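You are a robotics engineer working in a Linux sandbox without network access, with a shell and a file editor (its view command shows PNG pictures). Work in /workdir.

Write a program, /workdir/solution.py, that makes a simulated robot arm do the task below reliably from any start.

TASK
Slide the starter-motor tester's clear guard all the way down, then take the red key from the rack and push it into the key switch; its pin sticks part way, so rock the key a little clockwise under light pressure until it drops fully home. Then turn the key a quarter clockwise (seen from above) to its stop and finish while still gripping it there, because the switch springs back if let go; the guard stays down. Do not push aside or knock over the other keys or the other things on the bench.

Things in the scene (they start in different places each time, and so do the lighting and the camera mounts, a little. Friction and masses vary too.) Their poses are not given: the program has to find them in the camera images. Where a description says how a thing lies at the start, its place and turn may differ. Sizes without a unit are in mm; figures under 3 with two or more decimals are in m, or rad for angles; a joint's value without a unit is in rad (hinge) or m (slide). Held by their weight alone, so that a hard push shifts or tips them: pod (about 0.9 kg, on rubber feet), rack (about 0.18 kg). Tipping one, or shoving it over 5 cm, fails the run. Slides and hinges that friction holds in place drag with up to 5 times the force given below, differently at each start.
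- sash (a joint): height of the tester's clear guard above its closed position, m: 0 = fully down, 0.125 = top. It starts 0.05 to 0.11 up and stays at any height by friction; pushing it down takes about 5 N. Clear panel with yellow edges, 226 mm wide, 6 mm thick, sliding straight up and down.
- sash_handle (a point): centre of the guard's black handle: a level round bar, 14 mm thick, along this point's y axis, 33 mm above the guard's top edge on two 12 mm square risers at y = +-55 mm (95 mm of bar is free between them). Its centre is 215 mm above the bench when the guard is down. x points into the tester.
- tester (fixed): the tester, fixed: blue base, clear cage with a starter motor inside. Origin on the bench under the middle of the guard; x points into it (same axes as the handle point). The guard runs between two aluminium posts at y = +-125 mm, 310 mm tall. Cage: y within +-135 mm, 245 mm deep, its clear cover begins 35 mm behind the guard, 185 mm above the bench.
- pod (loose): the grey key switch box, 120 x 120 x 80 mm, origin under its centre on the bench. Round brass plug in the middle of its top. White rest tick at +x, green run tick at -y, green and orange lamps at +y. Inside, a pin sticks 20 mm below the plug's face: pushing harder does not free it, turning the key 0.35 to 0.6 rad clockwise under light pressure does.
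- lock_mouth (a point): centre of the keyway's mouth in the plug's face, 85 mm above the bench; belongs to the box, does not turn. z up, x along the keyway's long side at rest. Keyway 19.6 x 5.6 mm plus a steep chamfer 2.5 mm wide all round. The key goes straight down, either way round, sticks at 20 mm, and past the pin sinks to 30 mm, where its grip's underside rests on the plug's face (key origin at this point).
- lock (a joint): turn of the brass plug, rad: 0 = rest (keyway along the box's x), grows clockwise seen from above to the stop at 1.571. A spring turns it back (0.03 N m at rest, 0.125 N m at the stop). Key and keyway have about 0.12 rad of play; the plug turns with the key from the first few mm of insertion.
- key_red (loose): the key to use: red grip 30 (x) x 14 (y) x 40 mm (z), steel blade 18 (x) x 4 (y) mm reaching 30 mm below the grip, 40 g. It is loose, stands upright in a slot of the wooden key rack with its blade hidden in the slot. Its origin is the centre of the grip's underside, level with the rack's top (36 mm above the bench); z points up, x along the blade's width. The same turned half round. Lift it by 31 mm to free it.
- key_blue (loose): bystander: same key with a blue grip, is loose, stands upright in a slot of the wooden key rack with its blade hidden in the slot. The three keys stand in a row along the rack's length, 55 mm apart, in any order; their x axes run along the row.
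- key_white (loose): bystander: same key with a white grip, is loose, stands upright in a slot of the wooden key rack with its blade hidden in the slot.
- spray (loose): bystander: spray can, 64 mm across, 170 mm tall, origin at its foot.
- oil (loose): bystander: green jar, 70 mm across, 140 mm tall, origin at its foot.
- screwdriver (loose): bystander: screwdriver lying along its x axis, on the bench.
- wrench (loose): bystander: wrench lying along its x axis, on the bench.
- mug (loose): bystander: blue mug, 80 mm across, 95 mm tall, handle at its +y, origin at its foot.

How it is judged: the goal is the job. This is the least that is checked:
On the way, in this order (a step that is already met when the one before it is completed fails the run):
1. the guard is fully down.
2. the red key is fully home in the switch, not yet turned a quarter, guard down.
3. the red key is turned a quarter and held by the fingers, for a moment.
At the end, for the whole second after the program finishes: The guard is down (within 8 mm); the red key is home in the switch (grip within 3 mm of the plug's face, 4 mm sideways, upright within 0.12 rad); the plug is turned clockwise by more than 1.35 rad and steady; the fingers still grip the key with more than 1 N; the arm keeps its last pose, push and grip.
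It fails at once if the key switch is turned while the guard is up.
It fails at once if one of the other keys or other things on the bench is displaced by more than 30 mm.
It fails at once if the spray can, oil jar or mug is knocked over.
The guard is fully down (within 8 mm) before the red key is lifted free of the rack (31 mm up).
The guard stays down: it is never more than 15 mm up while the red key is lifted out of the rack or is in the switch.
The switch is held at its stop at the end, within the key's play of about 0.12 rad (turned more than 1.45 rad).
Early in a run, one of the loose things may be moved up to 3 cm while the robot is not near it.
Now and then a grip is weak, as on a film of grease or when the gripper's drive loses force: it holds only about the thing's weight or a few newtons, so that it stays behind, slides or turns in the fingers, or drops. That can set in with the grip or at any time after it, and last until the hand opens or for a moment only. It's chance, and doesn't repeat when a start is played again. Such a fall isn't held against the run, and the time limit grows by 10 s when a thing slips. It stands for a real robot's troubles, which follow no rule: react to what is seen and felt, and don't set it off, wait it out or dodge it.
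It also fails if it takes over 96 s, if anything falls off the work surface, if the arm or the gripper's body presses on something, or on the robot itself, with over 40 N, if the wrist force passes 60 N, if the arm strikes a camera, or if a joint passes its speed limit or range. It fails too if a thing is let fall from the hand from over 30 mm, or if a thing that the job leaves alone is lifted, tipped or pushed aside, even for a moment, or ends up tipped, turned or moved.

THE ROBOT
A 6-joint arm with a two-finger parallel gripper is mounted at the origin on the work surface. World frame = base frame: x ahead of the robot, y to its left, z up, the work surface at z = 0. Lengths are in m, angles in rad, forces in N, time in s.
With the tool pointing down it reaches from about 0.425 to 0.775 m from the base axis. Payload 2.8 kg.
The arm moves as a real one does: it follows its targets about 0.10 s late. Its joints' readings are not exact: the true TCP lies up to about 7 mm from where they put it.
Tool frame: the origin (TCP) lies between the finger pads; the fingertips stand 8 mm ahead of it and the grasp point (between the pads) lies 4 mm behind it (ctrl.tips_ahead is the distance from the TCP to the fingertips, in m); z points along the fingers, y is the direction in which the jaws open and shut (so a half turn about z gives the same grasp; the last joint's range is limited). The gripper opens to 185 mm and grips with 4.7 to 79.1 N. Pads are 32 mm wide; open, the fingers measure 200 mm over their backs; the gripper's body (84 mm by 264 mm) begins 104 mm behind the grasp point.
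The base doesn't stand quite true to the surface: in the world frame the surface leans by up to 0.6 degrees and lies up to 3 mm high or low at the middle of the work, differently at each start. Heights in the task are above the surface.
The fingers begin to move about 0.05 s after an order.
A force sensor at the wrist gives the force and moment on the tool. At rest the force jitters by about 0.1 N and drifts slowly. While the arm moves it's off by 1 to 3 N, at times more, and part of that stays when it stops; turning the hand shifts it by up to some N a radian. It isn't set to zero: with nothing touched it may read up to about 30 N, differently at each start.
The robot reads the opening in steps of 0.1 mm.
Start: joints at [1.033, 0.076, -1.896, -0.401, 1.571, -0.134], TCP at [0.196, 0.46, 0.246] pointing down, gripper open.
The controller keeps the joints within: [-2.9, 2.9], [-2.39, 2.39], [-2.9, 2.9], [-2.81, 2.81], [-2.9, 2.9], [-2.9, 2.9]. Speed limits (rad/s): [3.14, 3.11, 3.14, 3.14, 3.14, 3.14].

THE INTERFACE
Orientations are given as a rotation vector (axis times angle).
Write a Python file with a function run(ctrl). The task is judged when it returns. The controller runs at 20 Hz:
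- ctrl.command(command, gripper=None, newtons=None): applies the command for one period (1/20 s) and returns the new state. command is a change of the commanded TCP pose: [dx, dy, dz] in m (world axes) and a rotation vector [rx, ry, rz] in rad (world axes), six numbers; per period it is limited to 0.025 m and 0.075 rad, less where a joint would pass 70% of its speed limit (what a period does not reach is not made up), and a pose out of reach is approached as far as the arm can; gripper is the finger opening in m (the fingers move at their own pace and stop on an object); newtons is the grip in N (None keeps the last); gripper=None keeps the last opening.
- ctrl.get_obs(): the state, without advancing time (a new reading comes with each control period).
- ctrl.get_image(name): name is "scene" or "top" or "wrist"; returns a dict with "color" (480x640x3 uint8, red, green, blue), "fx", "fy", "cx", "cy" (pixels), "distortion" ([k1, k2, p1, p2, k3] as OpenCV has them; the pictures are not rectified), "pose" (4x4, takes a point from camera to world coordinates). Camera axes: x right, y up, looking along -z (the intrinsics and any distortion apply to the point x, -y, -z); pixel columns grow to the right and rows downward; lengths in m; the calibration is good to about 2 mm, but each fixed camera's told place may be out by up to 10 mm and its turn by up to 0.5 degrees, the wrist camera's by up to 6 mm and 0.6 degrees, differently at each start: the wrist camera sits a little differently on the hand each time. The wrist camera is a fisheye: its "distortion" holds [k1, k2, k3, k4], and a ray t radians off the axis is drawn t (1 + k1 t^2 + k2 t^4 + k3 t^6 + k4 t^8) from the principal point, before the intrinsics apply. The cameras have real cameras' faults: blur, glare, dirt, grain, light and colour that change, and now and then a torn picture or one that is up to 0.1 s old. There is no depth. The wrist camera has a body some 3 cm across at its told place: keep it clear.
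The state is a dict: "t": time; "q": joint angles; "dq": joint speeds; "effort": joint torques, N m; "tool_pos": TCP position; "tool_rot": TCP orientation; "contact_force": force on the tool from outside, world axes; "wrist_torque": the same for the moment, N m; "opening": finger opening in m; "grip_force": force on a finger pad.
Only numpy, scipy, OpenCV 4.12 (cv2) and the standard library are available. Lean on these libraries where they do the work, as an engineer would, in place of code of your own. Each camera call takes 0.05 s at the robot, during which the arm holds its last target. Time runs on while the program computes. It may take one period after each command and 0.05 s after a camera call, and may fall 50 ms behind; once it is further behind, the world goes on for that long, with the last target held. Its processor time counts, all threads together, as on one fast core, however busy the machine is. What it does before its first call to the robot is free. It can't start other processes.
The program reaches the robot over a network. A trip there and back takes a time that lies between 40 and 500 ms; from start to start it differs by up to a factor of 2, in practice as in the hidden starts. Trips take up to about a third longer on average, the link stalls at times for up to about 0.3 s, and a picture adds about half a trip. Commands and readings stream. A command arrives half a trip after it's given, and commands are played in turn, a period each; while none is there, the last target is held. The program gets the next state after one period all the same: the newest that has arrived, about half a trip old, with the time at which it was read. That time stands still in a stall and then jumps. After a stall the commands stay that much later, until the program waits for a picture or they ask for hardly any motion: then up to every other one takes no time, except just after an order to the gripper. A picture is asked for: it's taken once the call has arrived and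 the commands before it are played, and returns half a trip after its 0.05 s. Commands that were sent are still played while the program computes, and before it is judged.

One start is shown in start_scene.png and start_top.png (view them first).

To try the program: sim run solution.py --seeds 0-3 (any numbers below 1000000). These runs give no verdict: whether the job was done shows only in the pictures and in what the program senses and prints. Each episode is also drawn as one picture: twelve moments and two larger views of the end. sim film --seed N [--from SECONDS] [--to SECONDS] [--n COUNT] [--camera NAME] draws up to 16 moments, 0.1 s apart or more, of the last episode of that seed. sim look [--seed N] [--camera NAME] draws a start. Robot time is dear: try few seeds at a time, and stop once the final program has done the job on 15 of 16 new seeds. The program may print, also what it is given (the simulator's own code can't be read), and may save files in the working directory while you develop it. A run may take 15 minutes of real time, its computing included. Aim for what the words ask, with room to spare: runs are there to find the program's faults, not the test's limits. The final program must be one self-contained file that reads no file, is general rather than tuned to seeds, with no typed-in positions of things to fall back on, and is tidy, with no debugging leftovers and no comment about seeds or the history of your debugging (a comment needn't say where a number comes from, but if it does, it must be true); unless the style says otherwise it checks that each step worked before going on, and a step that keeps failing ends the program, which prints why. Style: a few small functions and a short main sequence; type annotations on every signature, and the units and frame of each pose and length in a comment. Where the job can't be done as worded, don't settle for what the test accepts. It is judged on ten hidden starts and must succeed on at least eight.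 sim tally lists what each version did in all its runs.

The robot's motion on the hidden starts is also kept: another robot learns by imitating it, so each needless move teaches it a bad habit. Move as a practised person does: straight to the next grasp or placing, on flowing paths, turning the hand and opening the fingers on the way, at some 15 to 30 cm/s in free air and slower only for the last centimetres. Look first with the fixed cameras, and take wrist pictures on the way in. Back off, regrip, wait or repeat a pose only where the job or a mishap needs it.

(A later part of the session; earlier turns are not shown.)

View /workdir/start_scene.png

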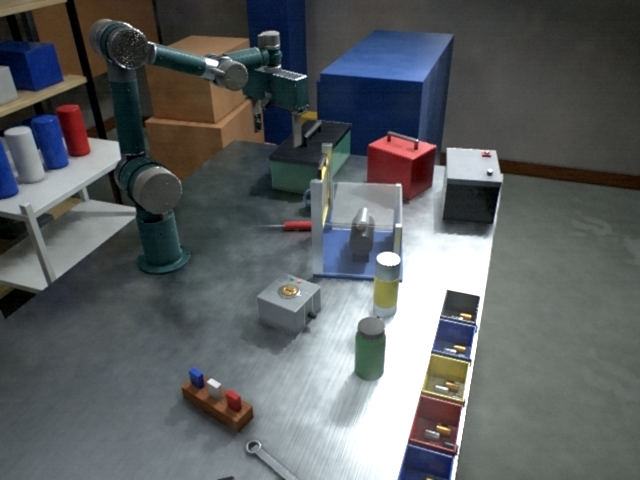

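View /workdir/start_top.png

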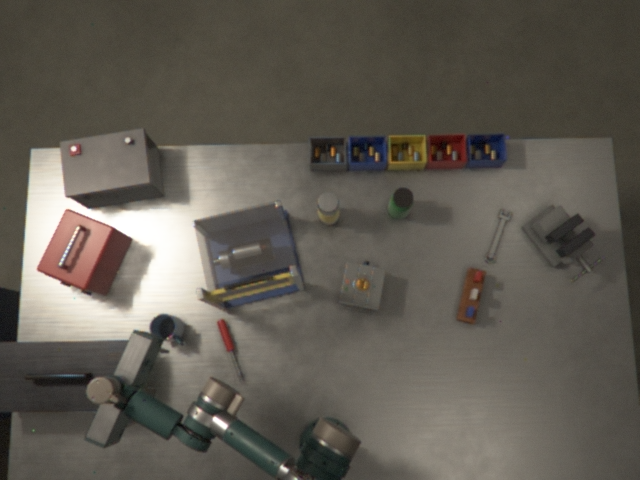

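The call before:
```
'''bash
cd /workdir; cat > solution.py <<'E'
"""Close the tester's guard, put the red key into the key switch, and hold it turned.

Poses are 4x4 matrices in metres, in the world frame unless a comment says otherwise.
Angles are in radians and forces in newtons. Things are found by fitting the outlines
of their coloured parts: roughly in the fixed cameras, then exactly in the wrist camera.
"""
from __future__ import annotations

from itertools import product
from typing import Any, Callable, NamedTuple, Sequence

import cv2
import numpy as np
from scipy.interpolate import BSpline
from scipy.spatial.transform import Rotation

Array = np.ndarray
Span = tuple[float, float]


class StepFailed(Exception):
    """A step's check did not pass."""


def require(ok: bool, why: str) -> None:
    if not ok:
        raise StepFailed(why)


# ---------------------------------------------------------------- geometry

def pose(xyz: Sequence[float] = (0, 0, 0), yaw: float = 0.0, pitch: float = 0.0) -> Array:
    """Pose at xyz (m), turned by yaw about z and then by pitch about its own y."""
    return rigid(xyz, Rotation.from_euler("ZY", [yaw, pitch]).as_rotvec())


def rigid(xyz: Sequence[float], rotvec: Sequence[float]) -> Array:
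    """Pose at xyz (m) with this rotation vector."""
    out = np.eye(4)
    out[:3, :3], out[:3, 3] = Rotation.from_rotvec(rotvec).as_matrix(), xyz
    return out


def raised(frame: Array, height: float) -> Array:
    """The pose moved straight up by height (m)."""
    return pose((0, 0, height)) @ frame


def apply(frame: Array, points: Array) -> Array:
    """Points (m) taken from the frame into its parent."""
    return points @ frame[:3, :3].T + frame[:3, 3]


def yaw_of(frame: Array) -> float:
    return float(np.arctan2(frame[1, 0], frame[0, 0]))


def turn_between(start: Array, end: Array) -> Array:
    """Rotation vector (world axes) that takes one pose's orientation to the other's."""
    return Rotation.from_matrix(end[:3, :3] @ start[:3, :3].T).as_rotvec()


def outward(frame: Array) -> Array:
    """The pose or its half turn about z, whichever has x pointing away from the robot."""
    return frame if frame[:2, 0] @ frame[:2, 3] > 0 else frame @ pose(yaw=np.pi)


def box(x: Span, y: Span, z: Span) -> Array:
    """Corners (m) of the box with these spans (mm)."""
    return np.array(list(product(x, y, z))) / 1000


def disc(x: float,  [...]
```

```text
seed 0: ran (25.72 s, 0.17 s of it while the program computed)
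  peaks (forces smoothed over 0.04 s; joint_speed as a share of its limit): {'wrist_N': 33.64, 'joint_speed': 0.32}
  printed:
    survey 1.0 [0.569 0.386 0.07 ] -0.3926990816987243 [ 0.4175 -0.3357  0.036 ] 2 [ 0.4553 -0.0277  0.085 ] 0.18325957145940402
    guard 0.6296632350927287 [0.5639 0.3891 0.0663] -0.3216989452942124
    guard stop -0.0000 drag 9.1
    lock 0.8771055782991624 [ 0.4443 -0.0302  0.085 ] 0.17880974543723877
    grasp 0.014 [ 0. -0. -1.] 0.16241024985624428
    rack 0.9843949913460728 [ 0.4062 -0.33    0.0355] -0.7977900144235041 [-0.2226 -0.0398  0.5068] 0.7090909090909091 [ 0.0554 -0.0005  0.    ]
    take 0.013824 39.96441185474396 [ 0.0002 -0.0002 -0.0009]
    held 0.3076923076923077 [ 0.0002  0.0004 -0.    ] [ 0. -0.  0.]
    held 0.8571428571428571 [ 0.0019 -0.      0.0026] [ 0. -0.  0.]
    held 0.3076923076923077 [ 0.0006 -0.     -0.    ] [ 0. -0.  0.]
    lock 0.842391304347826 [ 0.4493 -0.0483  0.0868] 0.18349069456313108
    in 15.59 cmd -11.2 0.00 [-4.3 -4.3 19.3] 0.001 [0.3 0.5 0.5] -0.004 0.0138 40
    in 15.63 cmd -10.5 0.00 [-1.9 -1.5 18.1] -0.001 [ 0.3  1.5 -0.3] -0.001 0.0138 40
    in 15.69 cmd -9.7 0.00 [ 0.8  0.2 16.1] -0.002 [ 1.   1.  -0.2] -0.003 0.0138 40
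    in 15.74 cmd -9.0 0.00 [ 1.8  0.5 14.7] -0.002 [ 0.8  0.6 -0.1] -0.008 0.0138 40
    in 15.81 cmd -8.2 0.00 [ 2.2  0.4 13.5] -0.002 [ 0.   0.2 -0.2] 0.003 0.0138 40
    in 15.85 cmd -7.5 0.00 [ 2.1  0.5 13. ] -0.002 [-0.3  0.2  0.1] 0.008 0.0138 40
    in 15.90 cmd -6.7 0.00 [ 1.9  0.5 12.3] -0.001 [-0.1  0.4  0. ] -0.001 0.0138 40
    in 15.96 cmd -6.0 0.00 [ 1.6  0.7 11.3] -0.001 [0.1 0.5 0.1] -0.013 0.0138 40
    in 16.00 cmd -5.2 0.00 [ 1.4  0.8 10.6] -0.001 [-0.   0.4  0.3] -0.016 0.0138 40
    in 16.05 cmd -4.5 0.00 [1.1 0.9 9.6] -0.001 [-0.   0.   0.1] -0.002 0.0138 40
    in 16.10 cmd -3.7 0.00 [0.9 1.  8.7] -0.001 [0.2 0.3 0. ] -0.003 0.0138 40
    in 16.15 cmd -3.0 0.00 [0.6 1.1 7.8] -0.001 [ 0.1  0.2 -0.3] -0.005 0.0138 40
    in 16.20 cmd -2.2 0.00 [0.4 1.2 7. ] -0.001 [ 0.1 -0.  -0.1] -0.008 0.0138 40
    in 16.24 cmd -1.5 0.00 [0.3 1.3 6.3] -0.001 [0.1 0.1 0.3] -0.000 0.0138 40
    in 16.30 cmd -0.7 0.00 [0.1 1.3 5.3] -0.001 [-0.   0.3  0. ] -0.008 0.0138 40
    in 16.35 cmd 0.0 0.00 [-0.   1.2  4.6] -0.001 [-0.4 -0.   0.3] -0.005 0.0138 40
    in 16.40 cmd 0.8 0.00 [-0.1  1.   3.8] -0.000 [-0.4  0.   0. ] 0.005 0.0138 40
    in 16.40 cmd 1.5 0.00 [-0.1  1.   3.8] -0.000 [-0.4  0.   0. ] 0.005 0.0138 40
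    in 16.50 cmd 1.5 0.00 [-0.3  0.4  2.2] 0.000 [ 0.3  0.4 -0.1] -0.016 0.0138 40
    in 16.55 cmd 2.3 0.00 [-0.4  0.2  1.5] 0.000 [0.2 0.5 0. ] -0.003 0.0138 40
    in 16.60 cmd 3.0 0.00 [-0.6  0.1  0.8] 0.000 [ 0.   0.3 -0.2] 0.008 0.0138 40
    in 16.65 cmd 3.8 0.00 [-0.5 -0.1  0.4] 0.000 [-0.   0.5  0. ] -0.004 0.0138 40
    in 16.71 cmd 4.5 0.00 [-0.4 -0.3 -0.2] 0.000 [-0.1  0.6  0.1] 0.016 0.0138 40
    in 16.75 cmd 5.3 0.00 [-0.4 -0.4 -0.8] 0.000 [-0.1  0.4  0.1] -0.005 0.0138 40
    in 16.77 cmd 6.0 0.00 [-0.4 -0.5 -1.1] 0.000 [-0.   0.3 -0.1] -0.003 0.0138 40
    in 16.86 cmd 6.8 0.00 [-0.5 -0.5 -2.5] 0.000 [-0.9 -0.   1.2] 0.008 0.0138 40
    in 16.90 cmd 7.5 0.00 [-0.5 -0.5 -3.2] 0.000 [-2.1 -0.5  2.5] -0.006 0.0138 40
    rock 16.93 cmd 7.6 0.03 [-0.6 -0.5 -3.8] 0.000 [-3.7 -1.   3.5] -0.009 0.0138 40
    rock 16.99 cmd 7.6 0.06 [-0.7 -0.6 -4.7] 0.000 [-5.3 -0.9  5.1] -0.029 0.0138 40
    rock 17.04 cmd 7.6 0.09 [-0.7 -0.7 -5.4] 0.000 [-3.4 -1.7  0.7] -0.036 0.0138 40
    rock 17.10 cmd 8.0 0.12 [-1.  -0.5 -6.6] 0.000 [-3.5 -0.2  0.9] -0.009 0.0138 40
    rock 17.15 cmd 8.3 0.15 [-1.1 -0.4 -7.3] 0.014 [-3.1  0.   0.5] 0.016 0.0138 40
    rock 17.20 cmd 8.7 0.18 [-1.1 -0.4 -7.6] 0.039 [-2.9 -0.5  0.2] 0.009 0.0138 40
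    rock 17.24 cmd 9.0 0.21 [-1.1 -0.5 -7.7] 0.062 [-3.3 -0.7  0.3] 0.015 0.0138 40
    rock 17.29 cmd 9.4 0.24 [-1.  -0.5 -7.7] 0.091 [-3.9 -0.3  0.3] 0.014 0.0138 40
    rock 17.35 cmd 9.7 0.27 [-0.8 -0.5 -7.9] 0.126 [-3.2  1.   1.4] 0.045 0.0138 40
    rock 17.40 cmd 10.1 0.30 [-0.7 -0.6 -8.1] 0.156 [-3.5  1.2  1.9] 0.069 0.0138 40
    rock 17.45 cmd 10.4 0.33 [-0.6 -0.6 -8.4] 0.186 [-3.5  0.7  1.8] 0.081 0.0138 40
    rock 17.50 cmd 10.8 0.36 [-0.5 -0.7 -8.8] 0.216 [-2.8  1.   1.9] 0.068 0.0138 40
    rock 17.54 cmd 11.1 0.39 [-0.4 -0.7 -9.1] 0.241 [-2.7  1.4  1.6] 0.078 0.0138 40
    rock 17.58 cmd 11.5 0.42 [-0.4 -0.8 -9.3] 0.266 [-2.6  1.1  1.8] 0.091 0.0138 40
    rock 17.65 cmd 11.8 0.45 [-0.3 -0.8 -9.8] 0.307 [-2.4  0.8  1.8] 0.094 0.0138 40
    rock 17.70 cmd 12.2 0.48 [ -0.2  -0.9 -10.1] 0.337 [-2.7  0.8  2.3] 0.082 0.0138 40
    rock 17.73 cmd 12.2 0.51 [ -0.2  -0.9 -10.3] 0.352 [-2.6  0.7  2.1] 0.093 0.0138 40
    rock 17.78 cmd 12.3 0.54 [ -0.1  -0.9 -10.6] 0.387 [-2.1  0.4  2.7] 0.112 0.0138 40
    rock 17.83 cmd 12.3 0.57 [ -0.   -1.  -10.9] 0.417 [-1.7  0.4  2.5] 0.102 0.0138 40
    rock 17.88 cmd 12.4 0.60 [  0.   -1.  -11.2] 0.448 [-1.3  0.2  2.2] 0.122 0.0138 40
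    rock 17.95 cmd 12.4 0.63 [  0.   -1.  -11.6] 0.488 [-1.1  0.5  2.9] 0.111 0.0138 40
    rock 18.00 cmd 12.5 0.66 [  0.1  -1.  -11.7] 0.517 [-1.3  0.1  2.5] 0.132 0.0138 40
    rock 18.04 cmd 12.5 0.69 [  0.1  -1.1 -11.7] 0.540 [-0.8 -0.3  2.7] 0.128 0.0138 40
    rock 18.10 cmd 12.6 0.72 [  0.2  -1.  -11.7] 0.574 [-1.5 -1.4  2.4] 0.137 0.0138 40
    rock 18.15 cmd 12.6 0.75 [  0.2  -1.  -11.7] 0.604 [-1.5 -1.8  2.3] 0.136 0.0138 40
    rock 18.18 cmd 12.7 0.78 [  0.3  -0.9 -11.7] 0.618 [-1.4 -2.2  2.3] 0.146 0.0138 40
    rock 18.23 cmd 12.7 0.80 [  0.3  -0.9 -11.7] 0.648 [-1.7 -3.1  2.7] 0.136 0.0138 40
    rock 18.27 cmd 12.8 0.80 [  0.3  -0.8 -11.7] 0.673 [-1.2 -2.9  2.5] 0.129 0.0138 40
    rock 18.34 cmd 12.8 0.80 [  0.4  -0.7 -11.7] 0.718 [-1.5 -3.7  3.2] 0.142 0.0138 40
    rock 18.38 cmd 12.9 0.80 [  0.4  -0.7 -11.7] 0.738 [-1.1 -3.4  3.6] 0.142 0.0138 40
    rock 18.38 cmd 12.9 0.80 [  0.4  -0.7 -11.7] 0.738 [-1.1 -3.4  3.6] 0.142 0.0138 40
    rock 18.49 cmd 12.9 0.80 [  0.5  -0.6 -11.8] 0.791 [-1.  -4.7  2.9] 0.129 0.0138 40
    rock 18.54 cmd 13.0 0.80 [  0.5  -0.5 -11.8] 0.798 [-1.  -6.1  3.1] 0.136 0.0138 40
    rock 18.60 cmd 13.0 0.80 [  0.5  -0.4 -11.8] 0.801 [-0.8 -7.1  2.5] 0.116 0.0138 40
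    rock 18.64 cmd 13.1 0.80 [  0.5  -0.3 -11.8] 0.802 [-0.6 -7.7  2.2] 0.138 0.0138 40
    rock 18.69 cmd 13.1 0.80 [  0.5  -0.2 -11.8] 0.802 [-0.2 -8.5  1.8] 0.134 0.0138 40
    rock 18.75 cmd 13.5 0.80 [  0.5  -0.1 -11.9] 0.802 [-0.1 -9.6  1.6] 0.111 0.0138 40
    rock 18.78 cmd 13.8 0.80 [  0.4  -0.  -11.9] 0.801 [-0.1 -9.9  1.8] 0.125 0.0138 40
    rock 18.85 cmd 14.2 0.80 [  0.3   0.1 -12. ] 0.801 [ -0.5 -10.8   1.9] 0.111 0.0138 40
    rock 18.90 cmd 14.5 0.80 [  0.2   0.3 -12.1] 0.801 [ -0.9 -11.4   2.1] 0.124 0.0138 40
    rock 18.95 cmd 14.6 0.80 [  0.1   0.5 -12.4] 0.801 [ -1.2 -11.    2.1] 0.108 0.0138 40
    rock 18.98 cmd 14.6 0.80 [  0.1   0.6 -12.6] 0.801 [ -1.5 -11.1   2.2] 0.104 0.0138 40
    rock 19.02 cmd 14.7 0.80 [ -0.    0.7 -12.9] 0.801 [ -1.7 -11.8   2.2] 0.100 0.0138 40
    rock 19.08 cmd 14.7 0.80 [ -0.1   0.9 -13.5] 0.800 [ -1.6 -11.1   2.2] 0.109 0.0138 40
    rock 19.15 cmd 14.8 0.80 [ -0.2   1.  -14. ] 0.800 [ -1.6 -11.2   2.1] 0.109 0.0138 40
    rock 19.20 cmd 14.9 0.80 [ -0.2   1.  -14.1] 0.800 [ -2.  -11.    2.2] 0.106 0.0138 40
    rock 19.23 cmd 14.9 0.80 [ -0.2   1.  -14.1] 0.800 [ -2.1 -10.8   2.2] 0.110 0.0138 40
    rock 19.27 cmd 15.0 0.80 [ -0.2   1.  -14.1] 0.800 [ -2.1 -10.1   2.2] 0.125 0.0138 40
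    rock 19.34 cmd 15.0 0.80 [ -0.2   1.  -14.2] 0.800 [ -2.3 -10.1   1.9] 0.110 0.0138 40
    rock 19.38 cmd 15.4 0.80 [ -0.1   1.  -14.2] 0.800 [ -2.5 -10.2   2. ] 0.111 0.0138 40
    rock 19.45 cmd 15.4 0.80 [ -0.1   1.  -14.3] 0.800 [ -2.6 -10.4   2. ] 0.104 0.0138 40
    rock 19.50 cmd 15.5 0.80 [  0.    1.1 -14.3] 0.800 [ -2.1 -10.2   2.1] 0.098 0.0138 40
    rock 19.54 cmd 15.6 0.80 [  0.1   1.2 -14.4] 0.800 [ -2.1 -10.2   2.1] 0.077 0.0138 40
    rock 19.59 cmd 15.6 0.80 [  0.3   1.2 -14.4] 0.800 [-2.3 -9.8  2. ] 0.106 0.0138 40
    rock 19.65 cmd 16.0 0.80 [  0.4   1.2 -14.6] 0.800 [ -2.1 -10.    2.2] 0.118 0.0138 40
    rock 19.70 cmd 16.0 0.80 [  0.5   1.2 -14.7] 0.800 [ -2.1 -10.2   2.1] 0.100 0.0138 40
    rock 19.74 cmd 16.1 0.80 [  0.5   1.2 -14.7] 0.800 [ -2.3 -10.1   2.3] 0.096 0.0138 40
    rock 19.80 cmd 16.1 0.80 [  0.6   1.2 -14.8] 0.800 [-2.5 -9.9  2.1] 0.103 0.0138 40
    rock 19.84 cmd 16.2 0.80 [  0.7   1.2 -14.9] 0.800 [ -2.  -10.3   2.1] 0.096 0.0138 40
    rock 19.89 cmd 16.3 0.80 [  0.7   1.2 -15.1] 0.799 [ -1.7 -10.4   2.1] 0.090 0.0138 40
    rock 19.93 cmd 16.3 0.80 [  0.6   1.2 -15.2] 0.799 [ -1.5 -10.4   2.1] 0.105 0.0138 40
    rock 20.00 cmd 16.4 0.80 [  0.6   1.2 -15.3] 0.798 [ -1.5 -10.2   2.1] 0.086 0.0138 40
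    rock 20.05 cmd 16.4 0.80 [  0.6   1.2 -15.4] 0.798 [-1.5 -9.9  2. ] 0.094 0.0138 40
    rock 20.10 cmd 16.5 0.80 [  0.6   1.2 -15.4] 0.798 [-1.4 -9.6  2.1] 0.097 0.0138 40
    rock 20.13 cmd 16.6 0.80 [  0.6   1.2 -15.5] 0.798 [-1.3 -9.1  2.1] 0.104 0.0138 40
    rock 20.17 cmd 16.6 0.80 [  0.5   1.1 -15.5] 0.798 [-1.1 -8.6  2.1] 0.118 0.0138 40
    rock 20.23 cmd 16.7 0.80 [  0.5   1.  -15.6] 0.798 [-0.9 -7.7  1.9] 0.125 0.0138 40
    rock 20.29 cmd 17.0 0.80 [  0.5   0.9 -15.6] 0.799 [-0.4 -6.7  1.8] 0.114 0.0138 40
    rock 20.35 cmd 17.4 0.80 [  0.5   0.9 -15.7] 0.799 [-0.1 -5.8  1.8] 0.138 0.0138 40
    rock 20.38 cmd 17.7 0.80 [  0.5   0.8 -15.7] 0.799 [ 0.2 -5.3  1.8] 0.127 0.0138 40
    held 0.5833333333333334 [ 0.     -0.      0.0028] [-0.  0.  0.]
    turn 20.68 cmd 17.8 0.85 [  0.4   0.2 -16.8] 0.799 [ 2.5 -3.1  1.7] 0.159 0.0138 40
    turn 20.75 cmd 17.9 0.90 [  0.4   0.1 -16.9] 0.799 [ 2.2 -2.8  2.1] 0.161 0.0138 40
    turn 20.79 cmd 17.9 0.95 [  0.3   0.1 -16.9] 0.800 [ 2.2 -2.8  2. ] 0.146 0.0138 40
    turn 20.85 cmd 18.0 1.00 [  0.3   0.  -16.9] 0.800 [ 2.1 -3.   2.3] 0.153 0.0138 40
    turn 20.90 cmd 18.0 1.05 [  0.3  -0.  -16.9] 0.818 [ 1.9 -3.2  1.8] 0.186 0.0138 40
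    turn 20.95 cmd 18.1 1.10 [  0.3  -0.1 -16.9] 0.857 [ 1.9 -3.8  2.5] 0.176 0.0138 40
    turn 21.00 cmd 18.1 1.15 [  0.2  -0.1 -16.9] 0.902 [ 1.6 -4.1  2.4] 0.201 0.0138 40
    turn 21.06 cmd 18.2 1.20 [  0.2  -0.3 -16.9] 0.959 [ 0.7 -5.1  1.5] 0.192 0.0138 40
    turn 21.10 cmd 18.3 1.25 [  0.2  -0.3 -16.9] 1.000 [ 1.5 -4.1  2.4] 0.206 0.0138 40
    turn 21.14 cmd 18.3 1.30 [  0.2  -0.4 -16.9] 1.041 [ 1.1 -4.3  2.9] 0.195 0.0138 40
    turn 21.19 cmd 18.4 1.35 [  0.3  -0.4 -16.9] 1.091 [ 1.2 -5.2  3.5] 0.219 0.0138 40
    turn 21.23 cmd 18.4 1.40 [  0.3  -0.5 -16.9] 1.133 [ 1.5 -6.1  2.9] 0.217 0.0138 40
    turn 21.30 cmd 18.4 1.45 [  0.3  -0.5 -17. ] 1.200 [ 0.2 -5.7  2.9] 0.233 0.0138 40
    turn 21.34 cmd 18.5 1.50 [  0.4  -0.5 -17. ] 1.242 [ 0.9 -6.8  3.5] 0.221 0.0138 40
    turn 21.38 cmd 18.5 1.51 [  0.4  -0.5 -17. ] 1.283 [ 0.5 -6.9  3.3] 0.249 0.0138 40
    turn 21.43 cmd 18.6 1.51 [  0.4  -0.6 -17. ] 1.333 [ 0.5 -6.9  3.2] 0.228 0.0138 40
    turn 21.50 cmd 18.6 1.52 [  0.3  -0.7 -17. ] 1.400 [ 0.3 -7.9  3.4] 0.251 0.0138 40
    turn 21.55 cmd 18.7 1.53 [  0.3  -0.8 -17.1] 1.449 [-0.2 -8.   3.5] 0.223 0.0138 40
    turn 21.60 cmd 18.7 1.54 [  0.3  -0.8 -17.1] 1.482 [ 0.1 -8.6  3.5] 0.232 0.0138 40
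    turn 21.63 cmd 18.7 1.54 [  0.3  -0.8 -17.1] 1.494 [-0.2 -8.5  3.1] 0.243 0.0138 40
    turn 21.70 cmd 18.8 1.55 [  0.2  -0.9 -17.1] 1.510 [-0.7 -8.7  3.2] 0.263 0.0138 40
    turn 21.73 cmd 18.8 1.56 [  0.2  -1.  -17.2] 1.517 [-0.5 -8.3  3.2] 0.239 0.0138 40
    turn 21.78 cmd 18.9 1.56 [  0.1  -1.1 -17.2] 1.525 [-0.3 -8.2  3.2] 0.253 0.0138 40
    turn 21.84 cmd 18.9 1.57 [  0.   -1.2 -17.3] 1.534 [-0.4 -8.5  3.6] 0.262 0.0138 40
    turn 21.90 cmd 18.9 1.58 [ -0.   -1.2 -17.4] 1.543 [-0. -9.  4.] 0.233 0.0138 40
    turn 21.95 cmd 19.0 1.58 [ -0.3  -1.3 -17.6] 1.551 [-0.4 -9.3  3.5] 0.247 0.0138 40
    turn 21.99 cmd 19.0 1.59 [ -0.6  -1.3 -17.7] 1.557 [-0.5 -9.8  3.6] 0.251 0.0138 40
    turn 22.04 cmd 19.0 1.60 [ -0.7  -1.3 -17.9] 1.564 [ -0.7 -10.    3.3] 0.261 0.0138 40
    turn 22.08 cmd 19.1 1.60 [ -0.7  -1.3 -17.9] 1.570 [ -0.2 -10.1   3.7] 0.251 0.0138 40
    turn 22.15 cmd 19.1 1.61 [ -0.7  -1.3 -17.9] 1.580 [-0.  -9.9  3.2] 0.261 0.0138 40
    turn 22.15 cmd 19.2 1.62 [ -0.7  -1.3 -17.9] 1.580 [-0.  -9.9  3.2] 0.261 0.0138 40
    turn 22.15 cmd 19.2 1.63 [ -0.7  -1.3 -17.9] 1.580 [-0.  -9.9  3.2] 0.261 0.0138 40
    turn 22.15 cmd 19.2 1.63 [ -0.7  -1.3 -17.9] 1.580 [-0.  -9.9  3.2] 0.261 0.0138 40
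    turn 22.35 cmd 19.2 1.64 [ -0.7  -0.9 -18.1] 1.604 [ -0.4 -12.1   2.5] 0.242 0.0138 40
    turn 22.39 cmd 19.2 1.65 [ -0.7  -0.8 -18.2] 1.605 [ -0.7 -12.5   2.2] 0.254 0.0138 40
    turn 22.44 cmd 19.3 1.65 [ -0.7  -0.7 -18.2] 1.606 [ -0.9 -12.7   2. ] 0.242 0.0138 40
    turn 22.49 cmd 19.3 1.66 [ -0.7  -0.5 -18.3] 1.608 [ -1.  -13.1   2.2] 0.257 0.0138 40
    turn 22.52 cmd 19.4 1.67 [ -0.7  -0.4 -18.3] 1.610 [ -0.4 -12.3   2.4] 0.264 0.0138 40
    turn 22.58 cmd 19.4 1.67 [ -0.8  -0.1 -18.5] 1.617 [ -1.3 -13.    2.4] 0.266 0.0138 40
    turn 22.64 cmd 19.5 1.68 [ -0.8   0.1 -18.5] 1.625 [ -1.6 -13.4   2.1] 0.246 0.0138 40
    turn 22.70 cmd 19.5 1.69 [ -0.8   0.1 -18.5] 1.633 [ -1.1 -13.5   1.9] 0.254 0.0138 40
    turn 22.75 cmd 19.6 1.70 [ -0.7   0.2 -18.5] 1.640 [ -0.9 -13.5   1.9] 0.262 0.0138 40
    turn 22.78 cmd 19.7 1.70 [ -0.7   0.2 -18.6] 1.644 [ -0.9 -13.5   2.3] 0.248 0.0138 40
    turn 22.82 cmd 19.7 1.71 [ -0.7   0.3 -18.6] 1.649 [ -0.7 -13.3   3.1] 0.257 0.0138 40
    turn 22.89 cmd 19.8 1.72 [ -0.7   0.4 -18.7] 1.660 [ -1.3 -13.8   3.7] 0.269 0.0138 40
    turn 22.96 cmd 19.8 1.72 [ -0.6   0.4 -18.7] 1.669 [ -2.  -14.6   4. ] 0.263 0.0138 40
    turn 23.00 cmd 19.8 1.73 [ -0.6   0.4 -18.8] 1.675 [ -2.  -15.2   4.6] 0.249 0.0138 40
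    turn 23.03 cmd 19.9 1.74 [ -0.6   0.4 -18.8] 1.680 [ -2.  -15.2   4.5] 0.248 0.0138 40
    turn 23.10 cmd 19.9 1.74 [ -0.5   0.4 -19. ] 1.689 [ -1.8 -15.1   4.7] 0.261 0.0138 40
    turn 23.15 cmd 19.9 1.75 [ -0.5   0.4 -19.1] 1.696 [ -1.5 -15.1   4.4] 0.265 0.0138 40
    turn 23.21 cmd 19.9 1.76 [ -0.5   0.4 -19.2] 1.704 [ -1.8 -14.9   4.7] 0.250 0.0138 40
    turn 23.25 cmd 19.9 1.77 [ -0.5   0.4 -19.2] 1.710 [ -1.6 -15.2   4.7] 0.251 0.0138 40
    end 23.30 cmd 19.9 1.77 [ -0.5   0.4 -19.3] 1.717 [ -1.1 -15.    4.7] 0.256 0.0138 40
    end 23.33 cmd 19.9 1.77 [ -0.5   0.5 -19.4] 1.721 [ -1.8 -14.5   4.4] 0.260 0.0138 40
    end 23.40 cmd 19.9 1.77 [ -0.5   0.5 -19.5] 1.731 [ -1.4 -14.7   4.9] 0.269 0.0138 40
    end 23.45 cmd 19.9 1.77 [ -0.5   0.5 -19.6] 1.738 [ -1.9 -14.3   4.7] 0.252 0.0138 40
    end 23.48 cmd 19.9 1.77 [ -0.6   0.5 -19.7] 1.742 [ -1.2 -14.4   5.1] 0.294 0.0138 40
    end 23.55 cmd 19.9 1.77 [ -0.6   0.6 -19.7] 1.751 [ -1.5 -14.2   6. ] 0.332 0.0138 40
    end 23.60 cmd 19.9 1.77 [ -0.5   0.5 -19.7] 1.758 [ -1.8 -14.4   5.9] 0.387 0.0138 40
    end 23.62 cmd 19.9 1.77 [ -0.5   0.5 -19.7] 1.761 [ -2.2 -14.3   6.5] 0.388 0.0138 40
    end 23.70 cmd 19.9 1.77 [ -0.5   0.5 -19.8] 1.765 [ -2.7 -14.4   7.9] 0.405 0.0138 40
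    end 23.74 cmd 19.9 1.77 [ -0.5   0.5 -19.8] 1.765 [ -2.2 -14.4   7.4] 0.395 0.0138 40
    end 23.79 cmd 19.9 1.77 [ -0.5   0.5 -19.9] 1.765 [ -2.  -14.5   8. ] 0.403 0.0138 40
    end 23.81 cmd 19.9 1.77 [ -0.5   0.5 -19.9] 1.765 [ -2.  -14.4   8.4] 0.417 0.0138 40
seed 0 drawn, picture: /workdir/pics/film_29_0.png
1 run
```

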